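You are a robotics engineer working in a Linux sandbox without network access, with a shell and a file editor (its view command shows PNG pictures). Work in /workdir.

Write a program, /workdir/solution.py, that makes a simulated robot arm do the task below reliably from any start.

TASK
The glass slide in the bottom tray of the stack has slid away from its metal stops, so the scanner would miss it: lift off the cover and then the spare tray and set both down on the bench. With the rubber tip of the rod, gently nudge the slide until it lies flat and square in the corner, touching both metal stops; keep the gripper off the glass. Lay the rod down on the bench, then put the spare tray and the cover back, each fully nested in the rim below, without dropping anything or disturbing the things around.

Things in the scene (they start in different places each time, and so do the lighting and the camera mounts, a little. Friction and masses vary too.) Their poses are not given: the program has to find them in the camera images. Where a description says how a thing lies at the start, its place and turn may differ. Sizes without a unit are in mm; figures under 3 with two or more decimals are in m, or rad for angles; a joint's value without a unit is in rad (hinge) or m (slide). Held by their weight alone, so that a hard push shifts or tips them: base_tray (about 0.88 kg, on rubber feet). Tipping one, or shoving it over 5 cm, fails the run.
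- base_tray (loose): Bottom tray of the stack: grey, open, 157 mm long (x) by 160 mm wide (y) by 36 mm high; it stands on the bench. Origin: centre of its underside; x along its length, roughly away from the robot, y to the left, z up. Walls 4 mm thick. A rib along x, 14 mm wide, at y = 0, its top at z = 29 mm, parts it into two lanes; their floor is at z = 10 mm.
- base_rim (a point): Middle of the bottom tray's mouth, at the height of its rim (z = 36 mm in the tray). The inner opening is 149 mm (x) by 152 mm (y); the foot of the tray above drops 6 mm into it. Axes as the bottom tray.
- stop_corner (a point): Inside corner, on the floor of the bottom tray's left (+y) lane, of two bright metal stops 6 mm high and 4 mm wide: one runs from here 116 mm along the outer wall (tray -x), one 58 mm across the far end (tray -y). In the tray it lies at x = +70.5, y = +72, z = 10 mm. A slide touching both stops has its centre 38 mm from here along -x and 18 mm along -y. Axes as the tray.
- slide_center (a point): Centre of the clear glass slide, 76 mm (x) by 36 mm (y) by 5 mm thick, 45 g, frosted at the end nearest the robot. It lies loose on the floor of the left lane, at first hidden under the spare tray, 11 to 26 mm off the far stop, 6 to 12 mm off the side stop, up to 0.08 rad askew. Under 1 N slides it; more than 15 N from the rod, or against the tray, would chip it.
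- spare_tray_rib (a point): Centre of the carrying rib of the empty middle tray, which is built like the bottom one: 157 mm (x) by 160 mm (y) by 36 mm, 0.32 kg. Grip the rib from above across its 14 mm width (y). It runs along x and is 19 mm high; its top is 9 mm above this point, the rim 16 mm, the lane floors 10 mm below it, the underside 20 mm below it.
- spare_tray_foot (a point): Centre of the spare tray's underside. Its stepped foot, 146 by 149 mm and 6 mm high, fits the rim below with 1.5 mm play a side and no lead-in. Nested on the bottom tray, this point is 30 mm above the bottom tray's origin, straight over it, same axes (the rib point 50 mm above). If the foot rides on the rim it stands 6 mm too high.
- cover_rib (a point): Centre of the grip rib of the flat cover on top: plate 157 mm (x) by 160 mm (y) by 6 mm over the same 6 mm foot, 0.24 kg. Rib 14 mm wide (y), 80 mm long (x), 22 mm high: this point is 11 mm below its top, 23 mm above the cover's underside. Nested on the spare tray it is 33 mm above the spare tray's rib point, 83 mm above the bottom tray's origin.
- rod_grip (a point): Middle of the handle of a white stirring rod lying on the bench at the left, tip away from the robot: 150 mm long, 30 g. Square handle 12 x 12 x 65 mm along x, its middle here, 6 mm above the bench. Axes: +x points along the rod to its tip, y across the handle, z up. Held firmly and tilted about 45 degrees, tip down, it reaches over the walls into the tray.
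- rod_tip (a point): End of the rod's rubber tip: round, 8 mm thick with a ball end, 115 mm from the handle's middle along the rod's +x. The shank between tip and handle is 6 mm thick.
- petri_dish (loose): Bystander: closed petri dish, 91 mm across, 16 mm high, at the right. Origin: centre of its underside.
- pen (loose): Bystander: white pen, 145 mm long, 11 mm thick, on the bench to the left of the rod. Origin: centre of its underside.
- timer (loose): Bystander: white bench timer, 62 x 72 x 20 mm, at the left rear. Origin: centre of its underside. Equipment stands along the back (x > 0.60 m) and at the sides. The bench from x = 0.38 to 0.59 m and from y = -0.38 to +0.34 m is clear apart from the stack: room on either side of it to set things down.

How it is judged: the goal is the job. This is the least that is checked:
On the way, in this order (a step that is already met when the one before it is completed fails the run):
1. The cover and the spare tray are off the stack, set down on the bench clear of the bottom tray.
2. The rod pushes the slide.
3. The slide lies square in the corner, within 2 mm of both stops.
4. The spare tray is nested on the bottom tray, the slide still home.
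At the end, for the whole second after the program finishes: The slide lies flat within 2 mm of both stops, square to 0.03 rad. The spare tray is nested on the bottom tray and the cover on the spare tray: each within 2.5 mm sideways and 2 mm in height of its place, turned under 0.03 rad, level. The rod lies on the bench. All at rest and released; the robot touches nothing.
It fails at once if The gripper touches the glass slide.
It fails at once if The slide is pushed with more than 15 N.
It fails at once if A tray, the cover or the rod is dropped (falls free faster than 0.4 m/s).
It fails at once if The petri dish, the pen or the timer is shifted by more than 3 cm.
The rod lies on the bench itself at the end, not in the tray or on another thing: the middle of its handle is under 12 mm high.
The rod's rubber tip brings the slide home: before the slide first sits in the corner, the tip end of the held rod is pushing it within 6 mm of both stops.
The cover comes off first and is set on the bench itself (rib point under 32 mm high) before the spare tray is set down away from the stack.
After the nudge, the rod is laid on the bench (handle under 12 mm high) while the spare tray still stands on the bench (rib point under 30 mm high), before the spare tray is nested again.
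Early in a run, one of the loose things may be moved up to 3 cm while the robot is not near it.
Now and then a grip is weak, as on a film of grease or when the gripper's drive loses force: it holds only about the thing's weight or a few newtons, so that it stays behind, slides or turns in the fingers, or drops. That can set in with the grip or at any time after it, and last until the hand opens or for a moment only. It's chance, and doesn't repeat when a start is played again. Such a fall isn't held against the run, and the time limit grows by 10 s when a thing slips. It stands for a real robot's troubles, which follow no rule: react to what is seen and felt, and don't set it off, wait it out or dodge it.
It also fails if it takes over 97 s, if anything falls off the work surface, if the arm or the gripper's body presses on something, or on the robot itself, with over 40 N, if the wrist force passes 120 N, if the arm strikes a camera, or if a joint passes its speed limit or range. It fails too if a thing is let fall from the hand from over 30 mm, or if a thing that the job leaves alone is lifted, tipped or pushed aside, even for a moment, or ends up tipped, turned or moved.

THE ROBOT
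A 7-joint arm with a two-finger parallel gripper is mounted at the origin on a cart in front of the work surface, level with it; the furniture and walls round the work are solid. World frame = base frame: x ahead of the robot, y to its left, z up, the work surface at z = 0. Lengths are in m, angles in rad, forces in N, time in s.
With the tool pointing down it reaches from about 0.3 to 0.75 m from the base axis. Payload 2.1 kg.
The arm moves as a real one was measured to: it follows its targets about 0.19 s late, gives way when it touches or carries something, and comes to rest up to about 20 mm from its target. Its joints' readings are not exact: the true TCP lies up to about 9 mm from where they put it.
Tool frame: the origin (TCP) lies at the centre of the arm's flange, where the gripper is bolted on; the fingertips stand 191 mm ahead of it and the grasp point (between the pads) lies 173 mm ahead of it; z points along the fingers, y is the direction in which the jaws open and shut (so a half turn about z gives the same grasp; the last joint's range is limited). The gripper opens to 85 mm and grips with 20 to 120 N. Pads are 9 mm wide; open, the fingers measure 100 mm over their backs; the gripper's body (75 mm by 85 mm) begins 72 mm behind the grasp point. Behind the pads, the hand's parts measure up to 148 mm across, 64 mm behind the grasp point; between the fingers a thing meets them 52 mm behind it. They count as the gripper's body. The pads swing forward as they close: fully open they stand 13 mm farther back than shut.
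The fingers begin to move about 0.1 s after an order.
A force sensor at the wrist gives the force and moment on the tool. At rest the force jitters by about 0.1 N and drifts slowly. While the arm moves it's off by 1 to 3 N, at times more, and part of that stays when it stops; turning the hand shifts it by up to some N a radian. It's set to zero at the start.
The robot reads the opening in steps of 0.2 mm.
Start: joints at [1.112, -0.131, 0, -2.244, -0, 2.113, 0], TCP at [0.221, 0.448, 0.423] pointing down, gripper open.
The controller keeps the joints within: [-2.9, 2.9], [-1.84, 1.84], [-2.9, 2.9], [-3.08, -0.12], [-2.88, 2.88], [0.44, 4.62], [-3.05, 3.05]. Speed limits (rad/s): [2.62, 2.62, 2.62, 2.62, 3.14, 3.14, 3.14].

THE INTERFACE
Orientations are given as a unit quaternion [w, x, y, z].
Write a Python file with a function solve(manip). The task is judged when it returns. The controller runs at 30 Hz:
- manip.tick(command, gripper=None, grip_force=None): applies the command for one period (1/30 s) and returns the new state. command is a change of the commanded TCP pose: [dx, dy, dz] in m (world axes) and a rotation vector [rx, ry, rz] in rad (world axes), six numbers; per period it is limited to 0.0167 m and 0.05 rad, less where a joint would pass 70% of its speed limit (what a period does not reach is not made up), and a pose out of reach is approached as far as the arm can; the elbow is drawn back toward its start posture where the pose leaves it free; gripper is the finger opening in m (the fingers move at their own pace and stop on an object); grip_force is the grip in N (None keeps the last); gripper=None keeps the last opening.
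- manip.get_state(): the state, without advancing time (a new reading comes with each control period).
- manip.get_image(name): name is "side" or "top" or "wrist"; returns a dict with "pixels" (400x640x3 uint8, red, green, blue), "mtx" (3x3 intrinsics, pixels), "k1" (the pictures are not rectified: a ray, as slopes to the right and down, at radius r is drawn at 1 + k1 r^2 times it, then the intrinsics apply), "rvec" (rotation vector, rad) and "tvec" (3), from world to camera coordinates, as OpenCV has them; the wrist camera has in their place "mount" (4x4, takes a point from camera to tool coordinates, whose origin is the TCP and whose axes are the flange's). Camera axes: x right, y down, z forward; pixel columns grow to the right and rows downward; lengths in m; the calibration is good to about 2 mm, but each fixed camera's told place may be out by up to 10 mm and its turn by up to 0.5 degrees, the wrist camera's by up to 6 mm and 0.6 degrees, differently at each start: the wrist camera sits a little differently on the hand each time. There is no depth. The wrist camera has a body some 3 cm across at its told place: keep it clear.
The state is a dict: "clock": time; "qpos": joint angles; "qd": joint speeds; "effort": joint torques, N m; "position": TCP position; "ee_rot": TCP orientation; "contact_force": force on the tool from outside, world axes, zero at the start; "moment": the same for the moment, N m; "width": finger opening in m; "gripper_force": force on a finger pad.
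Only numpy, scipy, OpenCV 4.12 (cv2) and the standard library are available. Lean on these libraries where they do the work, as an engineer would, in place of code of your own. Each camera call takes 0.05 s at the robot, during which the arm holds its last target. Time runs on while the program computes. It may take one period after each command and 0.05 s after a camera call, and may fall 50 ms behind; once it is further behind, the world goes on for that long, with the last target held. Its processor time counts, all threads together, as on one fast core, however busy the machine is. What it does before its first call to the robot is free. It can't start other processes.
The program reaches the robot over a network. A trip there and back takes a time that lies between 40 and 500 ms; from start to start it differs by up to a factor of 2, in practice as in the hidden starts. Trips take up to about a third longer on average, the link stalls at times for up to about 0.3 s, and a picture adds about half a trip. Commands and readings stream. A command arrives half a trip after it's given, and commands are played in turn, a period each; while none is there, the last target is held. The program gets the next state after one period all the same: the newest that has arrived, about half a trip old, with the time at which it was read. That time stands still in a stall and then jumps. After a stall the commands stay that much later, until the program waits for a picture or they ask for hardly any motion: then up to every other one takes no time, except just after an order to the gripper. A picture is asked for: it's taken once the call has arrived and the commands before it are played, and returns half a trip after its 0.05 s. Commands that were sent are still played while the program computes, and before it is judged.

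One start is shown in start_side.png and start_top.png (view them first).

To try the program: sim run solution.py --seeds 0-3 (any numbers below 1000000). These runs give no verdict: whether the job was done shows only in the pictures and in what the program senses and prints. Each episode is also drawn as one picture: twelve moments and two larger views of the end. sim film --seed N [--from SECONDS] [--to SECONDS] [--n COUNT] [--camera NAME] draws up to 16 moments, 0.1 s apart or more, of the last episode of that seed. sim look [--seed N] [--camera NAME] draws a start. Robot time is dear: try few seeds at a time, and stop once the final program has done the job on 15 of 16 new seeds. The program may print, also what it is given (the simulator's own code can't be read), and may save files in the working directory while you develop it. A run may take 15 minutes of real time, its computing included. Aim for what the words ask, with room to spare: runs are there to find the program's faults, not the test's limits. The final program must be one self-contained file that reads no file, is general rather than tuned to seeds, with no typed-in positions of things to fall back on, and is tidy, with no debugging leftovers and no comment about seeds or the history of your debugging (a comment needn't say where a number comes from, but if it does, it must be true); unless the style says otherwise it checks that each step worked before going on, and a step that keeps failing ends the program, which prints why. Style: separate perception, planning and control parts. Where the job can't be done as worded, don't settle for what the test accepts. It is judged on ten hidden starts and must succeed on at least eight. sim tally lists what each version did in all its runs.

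View /workdir/start_side.png

View /workdir/start_top.png

```bash
cd /workdir; ls -la; sim --help; sim run --help; sim film --help; sim look --help; nproc; python3 -V
```

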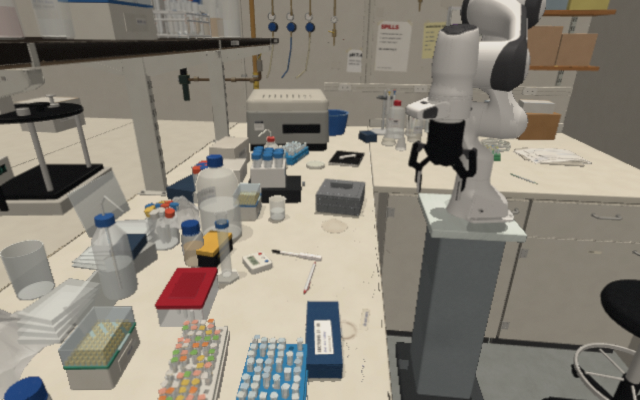

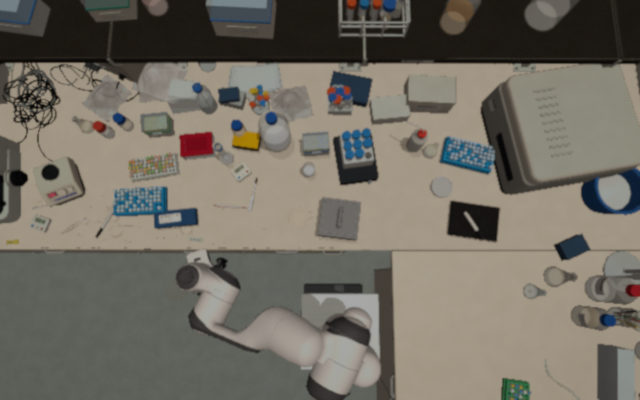

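```text
total 596
drwxr-xr-x  3 agent agent   4096 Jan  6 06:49 .
drwxr-xr-x 23 root  root    4096 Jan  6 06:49 ..
drwxr-xr-x  2 agent agent   4096 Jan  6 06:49 pics
-rw-r--r--  1 agent agent 325646 Jan  1  1970 start_side.png
-rw-r--r--  1 agent agent 269099 Jan  1  1970 start_top.png
usage: sim [-h] {run,look,film,tally} ...

positional arguments:
  {run,look,film,tally}

options:
  -h, --help            show this help message and exit
usage: sim run [-h] [--seeds SEEDS] [--film] program

positional arguments:
  program

options:
  -h, --help     show this help message and exit
  --seeds SEEDS
  --film
usage: sim film [-h] [--seed SEED] [--from START] [--to STOP] [--n N]
                [--camera CAMERA]

options:
  -h, --help       show this help message and exit
  --seed SEED
  --from START
  --to STOP
  --n N
  --camera CAMERA
usage: sim look [-h] [--seed SEED] [--camera CAMERA]

options:
  -h, --help       show this help message and exit
  --seed SEED
  --camera CAMERA
4
Python 3.13.15
```

```bash
cd /workdir; ls -la pics; sim look --seed 1 --camera wrist; sim look --seed 1 --camera top; sim look --seed 2; sim tally; python3 -c "import cv2, scipy, numpy; print(cv2.__version__, scipy.__version__, numpy.__version__)"; python3 -c "import matplotlib" ; ls pics
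```

```text
total 8
drwxr-xr-x 2 agent agent 4096 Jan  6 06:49 .
drwxr-xr-x 3 agent agent 4096 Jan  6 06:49 ..
picture: /workdir/pics/look_1.png
picture: /workdir/pics/look_2.png
picture: /workdir/pics/look_3.png
no runs yet
4.12.0 1.16.1 2.3.5
look_1.png
look_2.png
look_3.png
Traceback (most recent call last):
  File "<string>", line 1, in <module>
    import matplotlib
ModuleNotFoundError: No module named 'matplotlib'
```

View /workdir/pics/look_1.png

View /workdir/pics/look_2.png

View /workdir/pics/look_3.png

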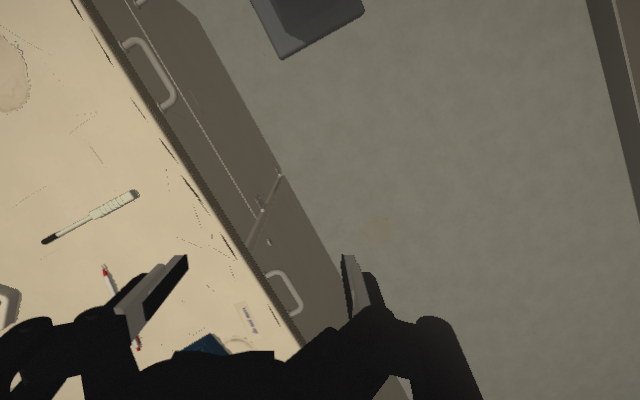

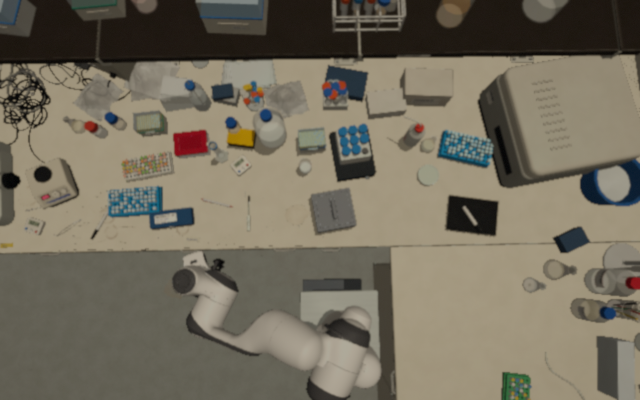

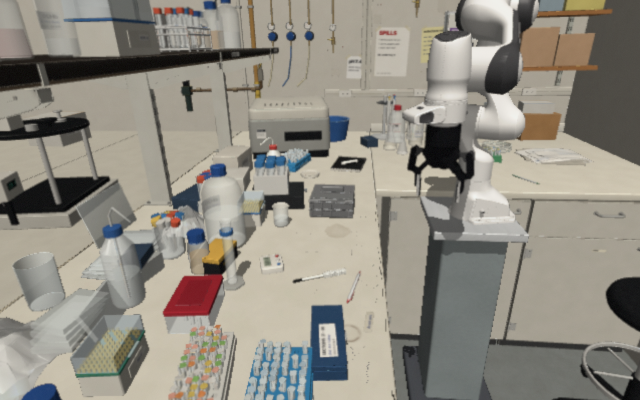

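```bash
mkdir -p /workdir/dev /workdir/data; cd /workdir; cat > dev/probe1.py <<'E'
import numpy as np, pickle, cv2, time
from scipy.spatial.transform import Rotation as R
def solve(m):
    np.set_printoptions(precision=4, suppress=True)
    s=m.get_state(); print(s)
    log=[]; ims=[]
    def snap(n='wrist'):
        t0=m.get_state()['clock']
        im=m.get_image(n); st=m.get_state(); im['state']=st; im['name']=n; ims.append(im)
        print('snap',n,t0,st['clock'])
        return im
    for n in ['top','side','wrist']:
        im=snap(n); print({k:v for k,v in im.items() if k not in('pixels','state')})
    P=np.array(s['position']); q=s['ee_rot']; Q=R.from_quat([q[1],q[2],q[3],q[0]])
    print(Q.as_matrix())
    def tick(c,**k):
        st=m.tick(c,**k); log.append((P.copy(),Q.as_quat(),st)); return st
    def go(p,rot,T,wait=30):
        nonlocal P,Q
        p0=P.copy();q0=Q;rv=(rot*q0.inv()).as_rotvec();n=int(T*30)
        for i in range(1,n+1):
            u=i/n;u=u*u*(3-2*u)
            pn=p0+(np.array(p)-p0)*u;qn=R.from_rotvec(rv*u)*q0
            c=np.r_[pn-P,(qn*Q.inv()).as_rotvec()];P=pn;Q=qn
            tick(c)
        for i in range(wait): st=tick(np.zeros(6))
        q=st['ee_rot']
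        print('err',np.array(st['position'])-P,(R.from_quat([q[1],q[2],q[3],q[0]])*Q.inv()).as_rotvec(),st['qpos'],st['contact_force'])
    def D(y): return R.from_euler('z',y)*R.from_euler('x',np.pi)
    go([0.42,0.33,0.40],D(0),2.0);snap()
    go([0.45,0.33,0.30],D(0),1.0);snap()
    go([0.45,0.0,0.45],D(0),2.0);snap()
    go([0.45,0.0,0.35],D(0),1.0);snap()
    go([0.40,0.0,0.35],D(0),1.0);snap()
    go([0.40,0.005,0.35],D(0),.3);snap()
    go([0.40,0.01,0.35],D(0),.3);snap()
    for i in range(40): tick(np.zeros(6),gripper=0.0)
    snap()
    snap('top');snap('side')
    pickle.dump((ims,log),open('/workdir/data/probe1.pkl','wb'))
E
time sim run dev/probe1.py --seeds 1
```

```text
seed 1: ran (19.93 s, 0.07 s of it while the program computed)
  peaks (forces smoothed over 0.04 s; joint_speed as a share of its limit): {'wrist_N': 0.84, 'joint_speed': 0.18}
  printed:
    {'clock': 0.0, 'qpos': array([ 1.112 , -0.1283,  0.    , -2.2449,  0.    ,  2.1127, -0.    ]), 'qd': array([-0.0007, -0.0001,  0.0009,  0.0005,  0.0004,  0.0004,  0.0008]), 'effort': array([ -0.004 , -26.9207,  -0.1163,  23.5126,   0.6877,   2.5032,
            -0.0155]), 'position': array([0.2214, 0.4483, 0.4208]), 'ee_rot': array([ 0.001 ,  0.8494,  0.5278, -0.0016]), 'contact_force': array([0., 0., 0.]), 'moment': array([ 0.0029, -0.0065,  0.0019]), 'gripper_force': 0.0, 'width': 0.085466}
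    snap top 0.0 0.1417
    {'mtx': array([[411.8999,   0.    , 319.2107],
           [  0.    , 411.8999, 202.9715],
           [  0.    ,   0.    ,   1.    ]]), 'k1': -0.008637413086108823, 'rvec': array([ 2.1266, -2.1675,  0.1547]), 'tvec': array([0.0966, 0.5011, 1.6719]), 'name': 'top'}
    snap side 0.1417 0.35
    {'mtx': array([[376.4141,   0.    , 320.724 ],
           [  0.    , 376.4141, 195.9797],
           [  0.    ,   0.    ,   1.    ]]), 'k1': 0.01319313975948217, 'rvec': array([ 0.1006, -2.5709,  1.7129]), 'tvec': array([0.5142, 0.0518, 1.3963]), 'name': 'side'}
    snap wrist 0.35 0.5583
    {'mtx': array([[312.5602,   0.    , 314.8702],
           [  0.    , 312.5602, 197.5596],
           [  0.    ,   0.    ,   1.    ]]), 'k1': -0.01151413660022976, 'mount': array([[ 0.0001,  0.9585,  0.285 , -0.0811],
           [-1.    , -0.0002,  0.0008, -0.025 ],
           [ 0.0008, -0.285 ,  0.9585,  0.0188],
           [ 0.    ,  0.    ,  0.    ,  1.    ]]), 'name': 'wrist'}
    [[ 0.4428  0.8966 -0.0017]
     [ 0.8966 -0.4428 -0.0035]
     [-0.0039 -0.     -1.    ]]
    err [-0.0047 -0.0044 -0.0023] [-0.0021  0.0078  0.021 ] [ 0.8044 -0.0219 -0.1391 -2.1832  0.      2.1541  0.6443] [-4.6749 -0.3393  0.1378]
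    snap wrist 3.5583 3.7667
    err [-0.0037 -0.0012 -0.0037] [-0.0211 -0.0011 -0.0084] [ 0.7229  0.2005 -0.0886 -2.1835  0.      2.3714  0.6443] [-4.8429 -0.0614  0.3099]
    snap wrist 5.7583 5.9833
    err [ 0.0007  0.0017 -0.0059] [ 0.0018 -0.0155 -0.0163] [ 0.2422 -0.3128 -0.2234 -2.369  -0.0767  2.0779  0.0819] [-4.8372 -0.1468 -0.2111]
    snap wrist 8.9917 9.1917
    err [-0.0001  0.0015 -0.0008] [-0.0107  0.0112 -0.0135] [ 0.134  -0.1775 -0.1299 -2.4964 -0.0452  2.3085  0.0503] [-4.5665 -0.261   0.2956]
    snap wrist 11.2083 11.4167
    err [ 0.0045  0.0016 -0.0028] [-0.0079  0.0173 -0.0127] [ 0.078  -0.3103 -0.0749 -2.6361 -0.0413  2.3089  0.0477] [-4.5756 -0.252   0.126 ]
    snap wrist 13.4167 13.6167
    err [ 0.0043  0.0013 -0.0028] [-0.0067  0.0172 -0.0079] [ 0.0677 -0.3102 -0.0524 -2.6363 -0.0302  2.3089  0.0463] [-4.711  -0.3103  0.1287]
    snap wrist 14.9083 15.1167
    err [ 0.0042  0.0009 -0.0027] [-0.0056  0.0171 -0.0022] [ 0.0652 -0.3103 -0.0386 -2.6363 -0.0227  2.3089  0.0463] [-4.6968 -0.351  -0.0451]
    snap wrist 16.4167 16.6333
    snap wrist 17.9667 18.1667
    snap top 18.1667 18.35
    snap side 18.35 18.525
seed 1 drawn, picture: /workdir/pics/film_1_1.png
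1 run

real	0m49.660s
user	0m0.058s
sys	0m0.016s
```

```bash
cd /workdir; cat > dev/mont.py <<'E'
import pickle,sys,cv2,numpy as np
def mont(ims,fn,cols=2,sc=1):
    ims=[cv2.resize(i,None,fx=sc,fy=sc,interpolation=cv2.INTER_CUBIC) if sc!=1 else i for i in ims]
    while len(ims)%cols: ims.append(ims[0]*0)
    cv2.imwrite(fn,np.vstack([np.hstack(ims[i:i+cols]) for i in range(0,len(ims),cols)])[:,:,::-1])
E
python3 -c "
import sys;sys.path.insert(0,'dev')
from mont import *
ims,log=pickle.load(open('data/probe1.pkl','rb'))
mont([i['pixels'] for i in ims[3:8]]+[ims[10]['pixels']],'pics/a.png')
np.set_printoptions(precision=4,suppress=True,linewidth=200)
for P,Q,s in log[90:150:2]+log[330:380]: print(s['clock'],P,s['position'],s['contact_force'])
"
```

View /workdir/pics/a.png

```text
3.775 [0.4201 0.33   0.3997] [0.4153 0.3256 0.3977] [-4.6997 -0.257   0.2232]
3.8667 [0.4208 0.33   0.3972] [0.4153 0.3256 0.3977] [-4.7446 -0.1052 -0.0229]
3.9333 [0.4222 0.33   0.3926] [0.4153 0.3256 0.3977] [-4.8779 -0.1274  0.1637]
4.0 [0.4241 0.33   0.3862] [0.4153 0.3255 0.3977] [-4.7758 -0.0456  0.1876]
4.0583 [0.4265 0.33   0.3784] [0.4154 0.3255 0.3975] [-4.659   0.0152  0.3562]
4.125 [0.4291 0.33   0.3695] [0.416  0.3257 0.3965] [-4.9487 -0.4835  0.4123]
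4.1833 [0.432  0.33   0.3599] [0.4169 0.3258 0.3948] [-4.9924 -0.5281  0.7865]
4.2667 [0.435 0.33  0.35 ] [0.419  0.3261 0.3903] [-4.2695 -0.6317  1.0524]
4.3333 [0.438  0.33   0.3401] [0.4214 0.3266 0.3846] [-5.0421 -0.7198  1.5545]
4.3917 [0.4409 0.33   0.3305] [0.4239 0.327  0.3782] [-4.9178 -0.443   2.0025]
4.4583 [0.4435 0.33   0.3216] [0.4272 0.3276 0.3695] [-4.8065 -0.2079  0.9711]
4.5333 [0.4459 0.33   0.3138] [0.4308 0.3281 0.3582] [-3.9587 -0.0879  0.8908]
4.6 [0.4478 0.33   0.3074] [0.4341 0.3285 0.3476] [-3.6601 -0.6981  1.1343]
4.6667 [0.4492 0.33   0.3028] [0.4371 0.3287 0.3369] [-3.8922 -0.98   -0.533 ]
4.7333 [0.4499 0.33   0.3003] [0.4398 0.3288 0.3267] [-4.0638 -0.1488  0.9133]
4.8 [0.45 0.33 0.3 ] [0.442  0.3288 0.3174] [-4.5693 -0.2258  0.3707]
4.8667 [0.45 0.33 0.3 ] [0.4437 0.3287 0.3094] [-4.2346  0.0611 -0.2916]
4.925 [0.45 0.33 0.3 ] [0.4449 0.3286 0.3038] [-4.8273 -0.1163 -0.9531]
4.9833 [0.45 0.33 0.3 ] [0.4457 0.3284 0.2998] [-5.0708 -0.9298  0.2285]
5.0583 [0.45 0.33 0.3 ] [0.4461 0.3284 0.2968] [-5.0026 -0.0754 -0.1206]
5.1333 [0.45 0.33 0.3 ] [0.4462 0.3284 0.2962] [-4.5154 -0.1123  0.2376]
5.2 [0.45 0.33 0.3 ] [0.4463 0.3285 0.2963] [-4.765  -0.0467  0.4366]
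5.2667 [0.45 0.33 0.3 ] [0.4463 0.3287 0.2964] [-4.7138  0.0932  0.3114]
5.3167 [0.45 0.33 0.3 ] [0.4462 0.3287 0.2964] [-4.728  -0.1197  0.6112]
5.3917 [0.45 0.33 0.3 ] [0.4462 0.3288 0.2963] [-4.8188 -0.0698  0.2489]
5.4667 [0.45 0.33 0.3 ] [0.4462 0.3288 0.2963] [-4.8212 -0.0552  0.4203]
5.525 [0.45 0.33 0.3 ] [0.4462 0.3288 0.2963] [-4.5697 -0.2487  0.4797]
5.6 [0.45 0.33 0.3 ] [0.4462 0.3288 0.2963] [-4.8136 -0.0748  0.354 ]
5.6667 [0.45 0.33 0.3 ] [0.4462 0.3288 0.2963] [-4.8974 -0.2599  0.4877]
5.7333 [0.45 0.33 0.3 ] [0.4462 0.3288 0.2963] [-4.7626 -0.0978  0.4573]
12.45 [0.4  0.   0.35] [0.4174 0.0016 0.3454] [-4.4551 -0.2557  0.5029]
12.4833 [0.4  0.   0.35] [0.4153 0.0016 0.3456] [-5.2359 -0.0847  0.3758]
12.5083 [0.4  0.   0.35] [0.4138 0.0016 0.3457] [-5.1934 -0.0384  1.2043]
12.55 [0.4  0.   0.35] [0.4115 0.0016 0.3459] [-4.3625 -0.1993  0.7837]
12.5833 [0.4  0.   0.35] [0.4099 0.0016 0.3461] [-4.5297  0.1151  0.0204]
12.6083 [0.4  0.   0.35] [0.4089 0.0016 0.3463] [-4.8289 -0.0435  0.2422]
12.65 [0.4  0.   0.35] [0.4074 0.0016 0.3465] [-4.7128 -0.1319  0.6004]
12.6667 [0.4  0.   0.35] [0.407  0.0016 0.3466] [-4.7048 -0.2733  0.7555]
12.7167 [0.4  0.   0.35] [0.4058 0.0016 0.3469] [-5.1112 -0.5846  0.6501]
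12.75 [0.4  0.   0.35] [0.4053 0.0016 0.347 ] [-5.0802 -0.5979  0.4664]
12.7833 [0.4  0.   0.35] [0.405  0.0016 0.3471] [-4.9662 -0.3043  0.3145]
12.8083 [0.4  0.   0.35] [0.4048 0.0016 0.3471] [-4.7964 -0.1368  0.1219]
12.85 [0.4  0.   0.35] [0.4046 0.0016 0.3471] [-4.512  -0.1028  0.2706]
12.8583 [0.4  0.   0.35] [0.4046 0.0016 0.3472] [-4.7665 -0.2533  0.1517]
12.8917 [0.4  0.   0.35] [0.4045 0.0016 0.3472] [-4.4699 -0.3259  0.0261]
12.95 [0.4  0.   0.35] [0.4045 0.0016 0.3471] [-4.5884 -0.1268  0.4207]
12.9667 [0.4  0.   0.35] [0.4045 0.0016 0.3471] [-4.4656 -0.1746  0.0868]
13.0167 [0.4  0.   0.35] [0.4045 0.0016 0.3471] [-4.5048 -0.4599  0.0832]
13.0417 [0.4  0.   0.35] [0.4045 0.0016 0.3471] [-4.5664 -0.2645  0.225 ]
13.075 [0.4  0.   0.35] [0.4045 0.0015 0.3471] [-4.5824 -0.021   0.2168]
13.1167 [0.4  0.   0.35] [0.4045 0.0015 0.3471] [-4.4078 -0.178   0.1829]
13.15 [0.4  0.   0.35] [0.4045 0.0015 0.3471] [-4.6363 -0.2762  0.1653]
13.1833 [0.4  0.   0.35] [0.4045 0.0015 0.3471] [-4.5128 -0.1915  0.1487]
13.2167 [0.4  0.   0.35] [0.4044 0.0015 0.3471] [-4.3299 -0.4858  0.3049]
13.2417 [0.4  0.   0.35] [0.4045 0.0015 0.3471] [-4.4998 -0.4114  0.2457]
13.2833 [0.4  0.   0.35] [0.4045 0.0016 0.3471] [-4.4765 -0.1626  0.1157]
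13.3 [0.4  0.   0.35] [0.4045 0.0016 0.3471] [-4.6137 -0.139   0.2156]
13.35 [0.4  0.   0.35] [0.4044 0.0016 0.3471] [-4.4273 -0.1422  0.2034]
13.3833 [0.4  0.   0.35] [0.4045 0.0016 0.3471] [-4.5389 -0.0396  0.1703]
13.4167 [0.4  0.   0.35] [0.4045 0.0016 0.3472] [-4.5756 -0.252   0.126 ]
13.65 [0.4    0.0002 0.35  ] [0.4044 0.0016 0.3472] [-4.403  -0.1976  0.1836]
13.6833 [0.4    0.0006 0.35  ] [0.4044 0.0016 0.3472] [-4.42   -0.2328  0.0224]
13.7167 [0.4    0.0013 0.35  ] [0.4044 0.0016 0.3472] [-4.8027 -0.3944  0.0449]
13.75 [0.4    0.0021 0.35  ] [0.4045 0.0016 0.3472] [-4.51   -0.2889  0.2116]
13.7833 [0.4    0.0029 0.35  ] [0.4044 0.0016 0.3472] [-4.5801 -0.215   0.1344]
13.8167 [0.4    0.0037 0.35  ] [0.4044 0.0016 0.3472] [-4.4804 -0.2247  0.0123]
13.85 [0.4    0.0044 0.35  ] [0.4044 0.0016 0.3472] [-4.4866 -0.2327 -0.0932]
13.8833 [0.4    0.0048 0.35  ] [0.4044 0.0016 0.3472] [-4.4188 -0.5704  0.1033]
13.9 [0.4   0.005 0.35 ] [0.4044 0.0018 0.3472] [-4.4676 -0.3437  0.0762]
13.95 [0.4   0.005 0.35 ] [0.4044 0.0022 0.3472] [-4.7965 -0.3627  0.0379]
13.975 [0.4   0.005 0.35 ] [0.4044 0.0025 0.3472] [-4.3925 -0.4203  0.2689]
14.0167 [0.4   0.005 0.35 ] [0.4044 0.0032 0.3472] [-4.477  -0.7377 -0.2432]
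14.0417 [0.4   0.005 0.35 ] [0.4044 0.0036 0.3472] [-4.4433 -0.6339  0.4699]
14.075 [0.4   0.005 0.35 ] [0.4044 0.0042 0.3472] [-4.433  -0.2067  0.1894]
14.1167 [0.4   0.005 0.35 ] [0.4044 0.005  0.3472] [-4.3735 -0.3911 -0.0077]
14.1417 [0.4   0.005 0.35 ] [0.4044 0.0054 0.3473] [-4.663  -0.1941  0.2842]
14.175 [0.4   0.005 0.35 ] [0.4044 0.0058 0.3472] [-4.2983 -0.1318  0.6112]
14.2167 [0.4   0.005 0.35 ] [0.4044 0.0061 0.3472] [-4.515  -0.3796  0.1004]
14.2417 [0.4   0.005 0.35 ] [0.4044 0.0063 0.3472] [-4.5521 -0.1269  0.3797]
14.2833 [0.4   0.005 0.35 ] [0.4044 0.0064 0.3472] [-4.5865 -0.1821  0.2948]
```

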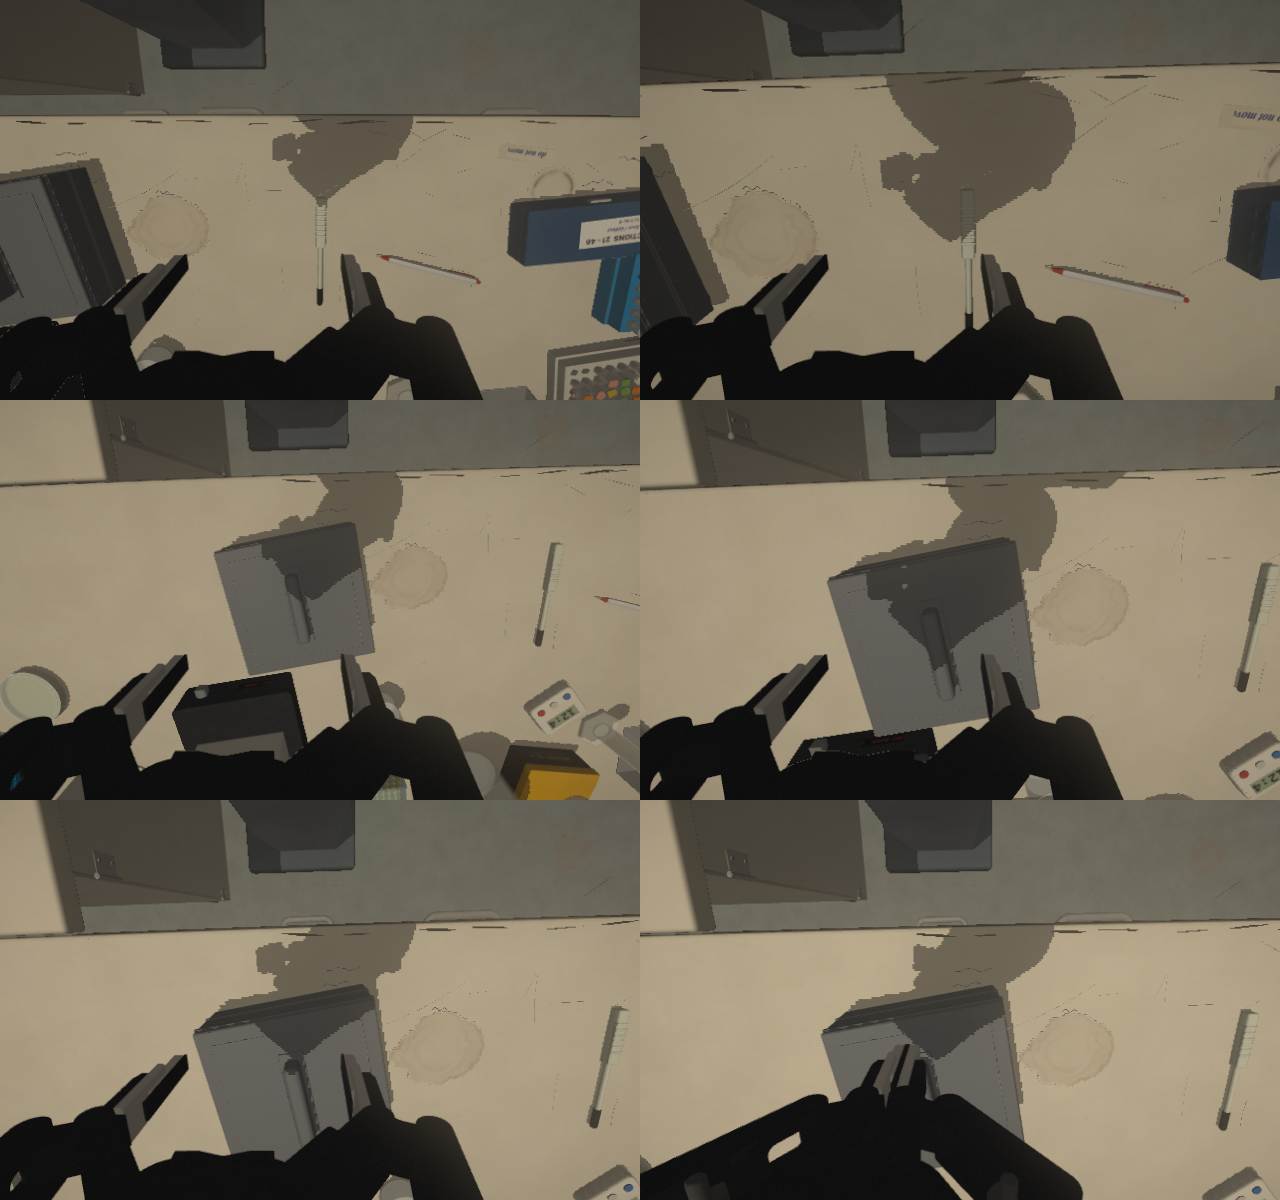

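```bash
cd /workdir; cat > dev/kin.py <<'E'
import numpy as np
from scipy.spatial.transform import Rotation as R
DH=[(0,.333,0),(0,0,-np.pi/2),(0,.316,np.pi/2),(.0825,0,np.pi/2),(-.0825,.384,-np.pi/2),(0,0,np.pi/2),(.088,.107,np.pi/2)]
def fk(q):
    T=np.eye(4);zs=[];ps=[]
    for (a,d,al),t in zip(DH,q):
        ca,sa,c,s=np.cos(al),np.sin(al),np.cos(t),np.sin(t)
        T=T@np.array([[c,-s,0,a],[s*ca,c*ca,-sa,-d*sa],[s*sa,c*sa,ca,d*ca],[0,0,0,1]])
        zs.append(T[:3,2]);ps.append(T[:3,3])
    zs=np.array(zs);ps=np.array(ps)
    return T,np.vstack([np.cross(zs,T[:3,3]-ps).T,zs.T])
E
python3 -c "
import sys;sys.path.insert(0,'dev')
from mont import *
from kin import *
ims,log=pickle.load(open('data/probe1.pkl','rb'))
np.set_printoptions(precision=4,suppress=True,linewidth=220)
for P,Q,s in log[::60]:
  T,J=fk(s['qpos']); q=s['ee_rot']; print(T[:3,3]-s['position'],(R.from_matrix(T[:3,:3])*R.from_quat(np.roll(q,-1)).inv()).as_rotvec())
for P,Q,s in log[0:150:3]+log[360:430:2]: print('%.2f'%s['clock'],s['qpos'],s['effort'].round(2),s['moment'].round(3))
print([ (round(s['clock'],2),s['width']) for P,Q,s in log[-40:]])
"
```

```text
[0. 0. 0.] [-0. -0.  0.]
[ 0. -0.  0.] [-0. -0.  0.]
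[-0.  0.  0.] [-0. -0.  0.]
[-0.  0.  0.] [-0. -0.  0.]
[-0.  0.  0.] [-0. -0. -0.]
[0. 0. 0.] [-0. -0. -0.]
[0. 0. 0.] [-0. -0. -0.]
[0. 0. 0.] [-0. -0. -0.]
0.58 [ 1.112  -0.1283  0.0001 -2.2448  0.      2.1127  0.    ] [ -0.   -26.93  -0.12  23.5    0.69   2.5   -0.02] [-0.004 -0.005  0.003]
0.69 [ 1.1121 -0.1284 -0.0001 -2.2448 -0.      2.1127  0.    ] [  0.   -26.92  -0.12  23.51   0.68   2.5   -0.02] [-0.004 -0.006  0.003]
0.78 [ 1.112  -0.1283  0.     -2.2448 -0.      2.1127 -0.    ] [ -0.11 -26.92  -0.23  23.5    0.7    2.5    0.01] [-0.004 -0.007 -0.002]
0.88 [ 1.112  -0.1283 -0.0007 -2.2448  0.      2.1127  0.    ] [ -0.91 -26.88  -0.86  23.37   0.73   2.5    0.32] [0.009 0.027 0.007]
0.99 [ 1.112  -0.1284 -0.0057 -2.245  -0.      2.1127  0.0019] [ -1.74 -26.86  -1.03  23.27   0.72   2.54   0.57] [0.024 0.026 0.014]
1.07 [ 1.1116 -0.1283 -0.0127 -2.2455  0.      2.1127  0.0106] [ -2.06 -26.88  -0.89  23.25   0.65   2.6    0.54] [0.025 0.037 0.001]
1.19 [ 1.104  -0.1284 -0.0246 -2.2474  0.      2.1127  0.0372] [ -2.   -26.89  -0.81  23.28   0.53   2.73   0.52] [0.025 0.039 0.003]
1.29 [ 1.0915 -0.1283 -0.0345 -2.2493  0.      2.1127  0.0659] [ -1.79 -26.81  -0.58  23.29   0.44   2.84   0.51] [0.025 0.016 0.007]
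1.39 [ 1.0755 -0.1282 -0.0454 -2.251  -0.      2.1126  0.1001] [ -1.58 -26.69  -0.34  23.28   0.35   2.98   0.51] [0.018 0.013 0.003]
1.47 [ 1.0618 -0.1275 -0.054  -2.2517  0.      2.1131  0.129 ] [ -1.45 -26.6   -0.18  23.24   0.28   3.     0.5 ] [0.021 0.015 0.   ]
1.58 [ 1.0388 -0.1249 -0.0678 -2.2521  0.      2.1161  0.177 ] [ -1.15 -26.62   0.18  23.25   0.21   2.97   0.5 ] [ 0.017 -0.009 -0.002]
1.68 [ 1.0185 -0.1212 -0.0794 -2.2521  0.      2.1203  0.221 ] [ -1.29 -26.72   0.07  23.49   0.14   2.97   0.49] [ 0.024 -0.006 -0.002]
1.79 [ 0.9954 -0.1159 -0.0919 -2.2521  0.      2.1265  0.2722] [ -1.27 -26.91   0.12  23.92   0.08   2.96   0.48] [ 0.028 -0.003  0.001]
1.89 [ 0.9733 -0.1102 -0.1036 -2.2521 -0.      2.1331  0.3206] [ -1.15 -27.1    0.28  24.48   0.06   2.96   0.47] [ 0.03  -0.017 -0.01 ]
1.99 [ 0.9511 -0.1037 -0.115  -2.252  -0.      2.1403  0.3688] [ -1.   -27.3    0.44  25.09   0.08   2.97   0.48] [ 0.022 -0.016 -0.008]
2.09 [ 0.9294 -0.0961 -0.1255 -2.2496  0.      2.1461  0.4161] [ -0.91 -27.52   0.54  25.22   0.12   3.     0.47] [ 0.009 -0.023 -0.006]
2.18 [ 0.9104 -0.0872 -0.1343 -2.2434 -0.      2.1495  0.4579] [ -0.87 -27.74   0.58  25.09   0.17   2.98   0.47] [ 0.018 -0.019 -0.005]
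2.29 [ 0.8896 -0.0748 -0.1431 -2.2328 -0.      2.1519  0.5042] [ -0.81 -28.13   0.61  24.93   0.26   2.97   0.48] [ 0.012 -0.033 -0.006]
2.38 [ 0.8734 -0.0639 -0.1491 -2.2227  0.      2.1531  0.5398] [ -0.78 -28.54   0.63  24.86   0.34   2.96   0.48] [ 0.01  -0.033 -0.026]
2.49 [ 0.8562 -0.0509 -0.1542 -2.2107  0.      2.1538  0.5763] [ -0.72 -29.07   0.64  24.84   0.43   2.96   0.48] [ 0.014 -0.049 -0.018]
2.58 [ 0.8438 -0.041  -0.1565 -2.2015 -0.0001  2.1541  0.6015] [ -0.69 -29.48   0.64  24.84   0.51   2.95   0.49] [ 0.016 -0.048 -0.021]
2.67 [ 0.8334 -0.0328 -0.1571 -2.1939  0.0001  2.1541  0.6206] [ -0.7  -29.84   0.66  24.84   0.55   2.95   0.52] [ 0.013 -0.039 -0.028]
2.77 [ 0.8262 -0.0265 -0.1571 -2.188  -0.      2.1541  0.6334] [ -0.74 -30.11   1.02  24.84   0.59   2.92   0.51] [ 0.017 -0.048 -0.033]
2.89 [ 0.8231 -0.0229 -0.1571 -2.1845 -0.      2.1541  0.6399] [ -1.11 -30.15   1.21  24.88   0.6    2.9    0.53] [ 0.026 -0.024 -0.026]
2.99 [ 0.8227 -0.022  -0.1572 -2.1837 -0.      2.1541  0.6425] [ -1.39 -30.07   1.39  24.9    0.6    2.89   0.53] [ 0.034 -0.015 -0.021]
3.08 [ 0.8219 -0.022  -0.1565 -2.1833 -0.      2.1541  0.6436] [ -1.43 -30.04   1.48  24.89   0.61   2.89   0.53] [ 0.04  -0.017 -0.032]
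3.19 [ 0.8188 -0.022  -0.1536 -2.1832 -0.      2.1541  0.6441] [ -1.4  -30.04   1.47  24.89   0.61   2.9    0.54] [ 0.043 -0.015 -0.027]
3.29 [ 0.8151 -0.022  -0.1498 -2.1832  0.0001  2.1541  0.6442] [ -1.4  -30.06   1.46  24.9    0.62   2.89   0.54] [ 0.031 -0.018 -0.037]
3.38 [ 0.8113 -0.022  -0.1462 -2.1832  0.0001  2.1541  0.6444] [ -1.4  -30.07   1.44  24.89   0.63   2.89   0.54] [ 0.048 -0.017 -0.028]
3.49 [ 0.807  -0.022  -0.1417 -2.1832 -0.      2.1541  0.6443] [ -1.39 -30.09   1.44  24.89   0.63   2.89   0.53] [ 0.041 -0.018 -0.03 ]
3.77 [ 0.7962 -0.022  -0.131  -2.1832  0.      2.1541  0.6443] [ -1.39 -30.11   1.41  24.88   0.63   2.89   0.53] [ 0.033 -0.017 -0.025]
3.90 [ 0.7939 -0.022  -0.1286 -2.1832 -0.0001  2.1541  0.6443] [ -1.38 -30.12   1.43  24.89   0.63   2.89   0.54] [ 0.038 -0.017 -0.026]
4.00 [ 0.7929 -0.0219 -0.1277 -2.1833  0.0001  2.1541  0.6443] [ -1.44 -29.84   1.42  24.7    0.64   2.94   0.53] [ 0.051 -0.009 -0.026]
4.08 [ 0.7909 -0.0209 -0.1261 -2.1832  0.      2.1554  0.6443] [ -1.53 -29.1    1.32  24.05   0.66   2.98   0.49] [ 0.032  0.012 -0.021]
4.18 [ 0.7877 -0.0149 -0.1241 -2.1832 -0.      2.1626  0.6443] [ -1.54 -28.8    1.28  23.36   0.7    2.95   0.42] [ 0.041  0.007 -0.02 ]
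4.30 [ 0.7826  0.0016 -0.1223 -2.1831 -0.0001  2.181   0.6443] [ -1.53 -28.94   1.25  22.48   0.8    2.93   0.25] [ 0.038  0.003 -0.03 ]
4.39 [ 0.7779  0.0231 -0.121  -2.1832  0.      2.203   0.6443] [ -1.47 -29.84   1.24  22.1    0.89   2.93   0.12] [ 0.041  0.006 -0.027]
4.50 [ 0.7714  0.0562 -0.1197 -2.1834 -0.      2.2355  0.6443] [ -1.4  -31.51   1.22  22.08   1.02   2.97  -0.04] [ 0.044 -0.016 -0.029]
4.60 [ 0.7651  0.0905 -0.1181 -2.1836 -0.      2.2685  0.6444] [ -1.35 -33.1    1.16  22.13   1.14   2.97  -0.18] [ 0.054 -0.011 -0.033]
4.70 [ 0.7587  0.1249 -0.1162 -2.1836 -0.      2.3007  0.6443] [ -1.31 -34.58   1.1   22.29   1.23   2.98  -0.29] [ 0.066 -0.014 -0.029]
4.80 [ 0.7526  0.1557 -0.1138 -2.1837 -0.      2.3294  0.6443] [ -1.27 -35.85   1.07  22.54   1.3    3.    -0.36] [ 0.071 -0.016 -0.024]
4.90 [ 0.7471  0.1799 -0.1112 -2.1837 -0.      2.3517  0.6443] [ -1.22 -36.88   1.04  22.81   1.3    3.    -0.4 ] [ 0.074 -0.015 -0.03 ]
4.98 [ 0.7431  0.1932 -0.1088 -2.1836 -0.      2.3635  0.6443] [ -1.19 -37.44   1.05  23.02   1.29   3.02  -0.4 ] [ 0.063 -0.025 -0.027]
5.10 [ 0.7391  0.2004 -0.1053 -2.1837  0.      2.3697  0.6444] [ -1.29 -36.86   0.97  22.74   1.23   3.01  -0.39] [ 0.076 -0.017 -0.028]
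5.20 [ 0.7364  0.2005 -0.1025 -2.1836 -0.      2.3706  0.6444] [ -1.38 -36.61   0.92  22.59   1.21   2.96  -0.37] [ 0.066 -0.007 -0.02 ]
5.29 [ 0.7341  0.2005 -0.1    -2.1835  0.      2.3711  0.6443] [ -1.42 -36.61   0.91  22.58   1.18   2.95  -0.36] [ 0.075 -0.007 -0.026]
5.39 [ 0.7317  0.2005 -0.0973 -2.1836 -0.      2.3712  0.6444] [ -1.43 -36.64   0.92  22.59   1.15   2.96  -0.35] [ 0.065 -0.02  -0.03 ]
5.50 [ 0.729   0.2005 -0.0946 -2.1836  0.      2.3713  0.6444] [ -1.41 -36.64   0.95  22.59   1.11   2.96  -0.36] [ 0.07  -0.017 -0.022]
5.60 [ 0.7266  0.2004 -0.0922 -2.1835 -0.      2.3714  0.6444] [ -1.39 -36.65   0.97  22.6    1.09   2.96  -0.35] [ 0.066 -0.014 -0.03 ]
5.68 [ 0.7247  0.2005 -0.0903 -2.1835 -0.      2.3714  0.6444] [ -1.39 -36.67   0.99  22.59   1.07   2.96  -0.34] [ 0.065 -0.007 -0.022]
13.65 [ 0.0745 -0.3102 -0.0711 -2.6362 -0.0397  2.3089  0.0465] [ -1.39 -20.21   1.64  21.47   1.26   2.92  -0.54] [ 0.039 -0.015 -0.021]
13.72 [ 0.0738 -0.3102 -0.0705 -2.6362 -0.0394  2.3089  0.0464] [ -1.4  -20.22   1.64  21.48   1.27   2.92  -0.54] [ 0.039 -0.025 -0.036]
13.78 [ 0.0735 -0.3102 -0.0703 -2.6362 -0.0394  2.3089  0.0463] [ -1.4  -20.21   1.64  21.48   1.27   2.92  -0.53] [ 0.039 -0.025 -0.033]
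13.85 [ 0.0732 -0.3103 -0.07   -2.6362 -0.0392  2.3089  0.0463] [ -1.31 -20.21   1.76  21.48   1.27   2.93  -0.54] [ 0.029 -0.027 -0.03 ]
13.90 [ 0.073  -0.3102 -0.0692 -2.6362 -0.0387  2.3089  0.0462] [ -1.21 -20.21   1.85  21.48   1.27   2.93  -0.5 ] [ 0.015 -0.027 -0.029]
13.97 [ 0.0729 -0.3103 -0.0673 -2.6362 -0.0373  2.3089  0.0463] [ -1.17 -20.21   1.85  21.47   1.26   2.93  -0.43] [ 0.023 -0.013 -0.027]
14.04 [ 0.0728 -0.3102 -0.0645 -2.6362 -0.0356  2.309   0.0462] [ -1.23 -20.2    1.67  21.48   1.26   2.93  -0.37] [ 0.032 -0.025 -0.028]
14.12 [ 0.0729 -0.3102 -0.0612 -2.6362 -0.0338  2.3089  0.0462] [ -1.43 -20.2    1.4   21.49   1.26   2.92  -0.33] [ 0.05  -0.028 -0.023]
14.18 [ 0.0729 -0.3103 -0.0592 -2.6363 -0.033   2.3089  0.0462] [ -1.51 -20.21   1.34  21.49   1.26   2.93  -0.33] [ 0.054 -0.024 -0.032]
14.24 [ 0.0728 -0.3102 -0.0579 -2.6363 -0.0324  2.3089  0.0463] [ -1.53 -20.2    1.37  21.49   1.27   2.93  -0.35] [ 0.042 -0.029 -0.03 ]
14.32 [ 0.0727 -0.3103 -0.0572 -2.6363 -0.0321  2.3089  0.0462] [ -1.49 -20.2    1.46  21.49   1.26   2.93  -0.36] [ 0.039 -0.019 -0.029]
14.38 [ 0.0724 -0.3102 -0.0569 -2.6363 -0.032   2.3089  0.0462] [ -1.45 -20.2    1.51  21.5    1.26   2.92  -0.37] [ 0.027 -0.021 -0.025]
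14.45 [ 0.0717 -0.3103 -0.0564 -2.6363 -0.0318  2.3088  0.0462] [ -1.4  -20.2    1.54  21.49   1.27   2.93  -0.39] [ 0.045 -0.025 -0.022]
14.52 [ 0.0711 -0.3103 -0.0559 -2.6363 -0.0316  2.3089  0.0462] [ -1.39 -20.21   1.55  21.49   1.26   2.93  -0.39] [ 0.037 -0.02  -0.031]
14.58 [ 0.0704 -0.3102 -0.0553 -2.6363 -0.0314  2.3089  0.0463] [ -1.39 -20.2    1.55  21.49   1.27   2.94  -0.39] [ 0.03  -0.026 -0.036]
14.65 [ 0.0698 -0.3102 -0.0549 -2.6362 -0.0311  2.3089  0.0462] [ -1.38 -20.2    1.54  21.5    1.27   2.93  -0.39] [ 0.034 -0.011 -0.032]
14.72 [ 0.0692 -0.3103 -0.0542 -2.6363 -0.0309  2.3089  0.0463] [ -1.4  -20.2    1.53  21.5    1.27   2.93  -0.4 ] [ 0.032 -0.013 -0.03 ]
14.78 [ 0.0686 -0.3103 -0.0536 -2.6363 -0.0306  2.3089  0.0463] [ -1.4  -20.21   1.52  21.5    1.26   2.93  -0.4 ] [ 0.03  -0.021 -0.032]
14.82 [ 0.0683 -0.3102 -0.0532 -2.6362 -0.0306  2.3089  0.0462] [ -1.41 -20.19   1.51  21.49   1.26   2.94  -0.4 ] [ 0.03  -0.031 -0.029]
14.91 [ 0.0677 -0.3102 -0.0524 -2.6363 -0.0302  2.3089  0.0463] [ -1.41 -20.2    1.51  21.5    1.27   2.93  -0.4 ] [ 0.038 -0.025 -0.027]
15.18 [ 0.0657 -0.3102 -0.0505 -2.6363 -0.0295  2.3089  0.0463] [ -1.41 -20.21   1.49  21.49   1.26   2.93  -0.41] [ 0.03  -0.017 -0.024]
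15.25 [ 0.0655 -0.3102 -0.0502 -2.6363 -0.0294  2.309   0.0462] [ -1.4  -20.2    1.49  21.5    1.27   2.92  -0.42] [ 0.038 -0.035 -0.027]
15.31 [ 0.0654 -0.3102 -0.0501 -2.6363 -0.0294  2.3089  0.0463] [ -1.39 -20.2    1.52  21.49   1.27   2.94  -0.41] [ 0.032 -0.015 -0.032]
15.38 [ 0.0653 -0.3103 -0.0498 -2.6363 -0.0291  2.3089  0.0463] [ -1.28 -20.2    1.63  21.49   1.27   2.93  -0.4 ] [ 0.028 -0.018 -0.028]
15.45 [ 0.0653 -0.3102 -0.0489 -2.6363 -0.0284  2.3089  0.0463] [ -1.15 -20.19   1.71  21.49   1.26   2.94  -0.35] [ 0.019 -0.02  -0.032]
15.52 [ 0.0652 -0.3103 -0.0468 -2.6363 -0.027   2.309   0.0463] [ -1.1  -20.18   1.63  21.5    1.25   2.93  -0.28] [ 0.026 -0.02  -0.032]
15.53 [ 0.0653 -0.3103 -0.0462 -2.6363 -0.0266  2.3089  0.0462] [ -1.11 -20.18   1.59  21.5    1.26   2.93  -0.27] [ 0.027 -0.021 -0.026]
15.64 [ 0.0653 -0.3102 -0.0418 -2.6363 -0.0245  2.3089  0.0463] [ -1.3  -20.19   1.23  21.51   1.26   2.93  -0.21] [ 0.045 -0.02  -0.032]
15.71 [ 0.0652 -0.3103 -0.0399 -2.6363 -0.0238  2.3089  0.0463] [ -1.35 -20.18   1.2   21.51   1.26   2.93  -0.21] [ 0.045 -0.019 -0.038]
15.78 [ 0.0653 -0.3102 -0.039  -2.6364 -0.0235  2.3089  0.0463] [ -1.33 -20.18   1.28  21.5    1.28   2.93  -0.22] [ 0.039 -0.028 -0.036]
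15.85 [ 0.0652 -0.3103 -0.0388 -2.6364 -0.0234  2.3089  0.0463] [ -1.3  -20.19   1.35  21.5    1.27   2.93  -0.23] [ 0.034 -0.016 -0.03 ]
15.92 [ 0.0653 -0.3102 -0.0388 -2.6363 -0.0234  2.309   0.0463] [ -1.31 -20.18   1.36  21.51   1.27   2.93  -0.23] [ 0.036 -0.02  -0.037]
15.98 [ 0.0653 -0.3103 -0.0388 -2.6364 -0.0233  2.3089  0.0463] [ -1.32 -20.19   1.37  21.5    1.26   2.93  -0.24] [ 0.037 -0.017 -0.03 ]
16.04 [ 0.0653 -0.3103 -0.0388 -2.6363 -0.0233  2.3089  0.0463] [ -1.33 -20.17   1.39  21.5    1.26   2.93  -0.23] [ 0.035 -0.014 -0.025]
16.09 [ 0.0652 -0.3103 -0.0388 -2.6364 -0.0231  2.3089  0.0463] [ -1.33 -20.18   1.4   21.5    1.26   2.93  -0.24] [ 0.04  -0.022 -0.03 ]
[(16.67, 0.085466), (16.7, 0.085466), (16.73, 0.085466), (16.77, 0.085466), (16.8, 0.085466), (16.83, 0.084862), (16.87, 0.08063400000000001), (16.9, 0.07580200000000001), (16.93, 0.07081900000000001), (16.96, 0.067044), (17.0, 0.060702000000000006), (17.02, 0.056927000000000005), (17.07, 0.050736), (17.08, 0.04832), (17.13, 0.04077), (17.16, 0.036995), (17.2, 0.030804), (17.23, 0.025670000000000002), (17.26, 0.022046000000000003), (17.3, 0.015704000000000003), (17.33, 0.010721000000000001), (17.37, 0.005738), (17.4, 0.001057), (17.43, 0.000151), (17.47, 0.0), (17.49, 0.0), (17.52, 0.0), (17.52, 0.0), (17.58, 0.0), (17.61, 0.0), (17.67, 0.0), (17.7, 0.0), (17.73, 0.0), (17.77, 0.0), (17.79, 0.0), (17.83, 0.0), (17.87, 0.0), (17.9, 0.0), (17.93, 0.0), (17.97, 0.0)]
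```

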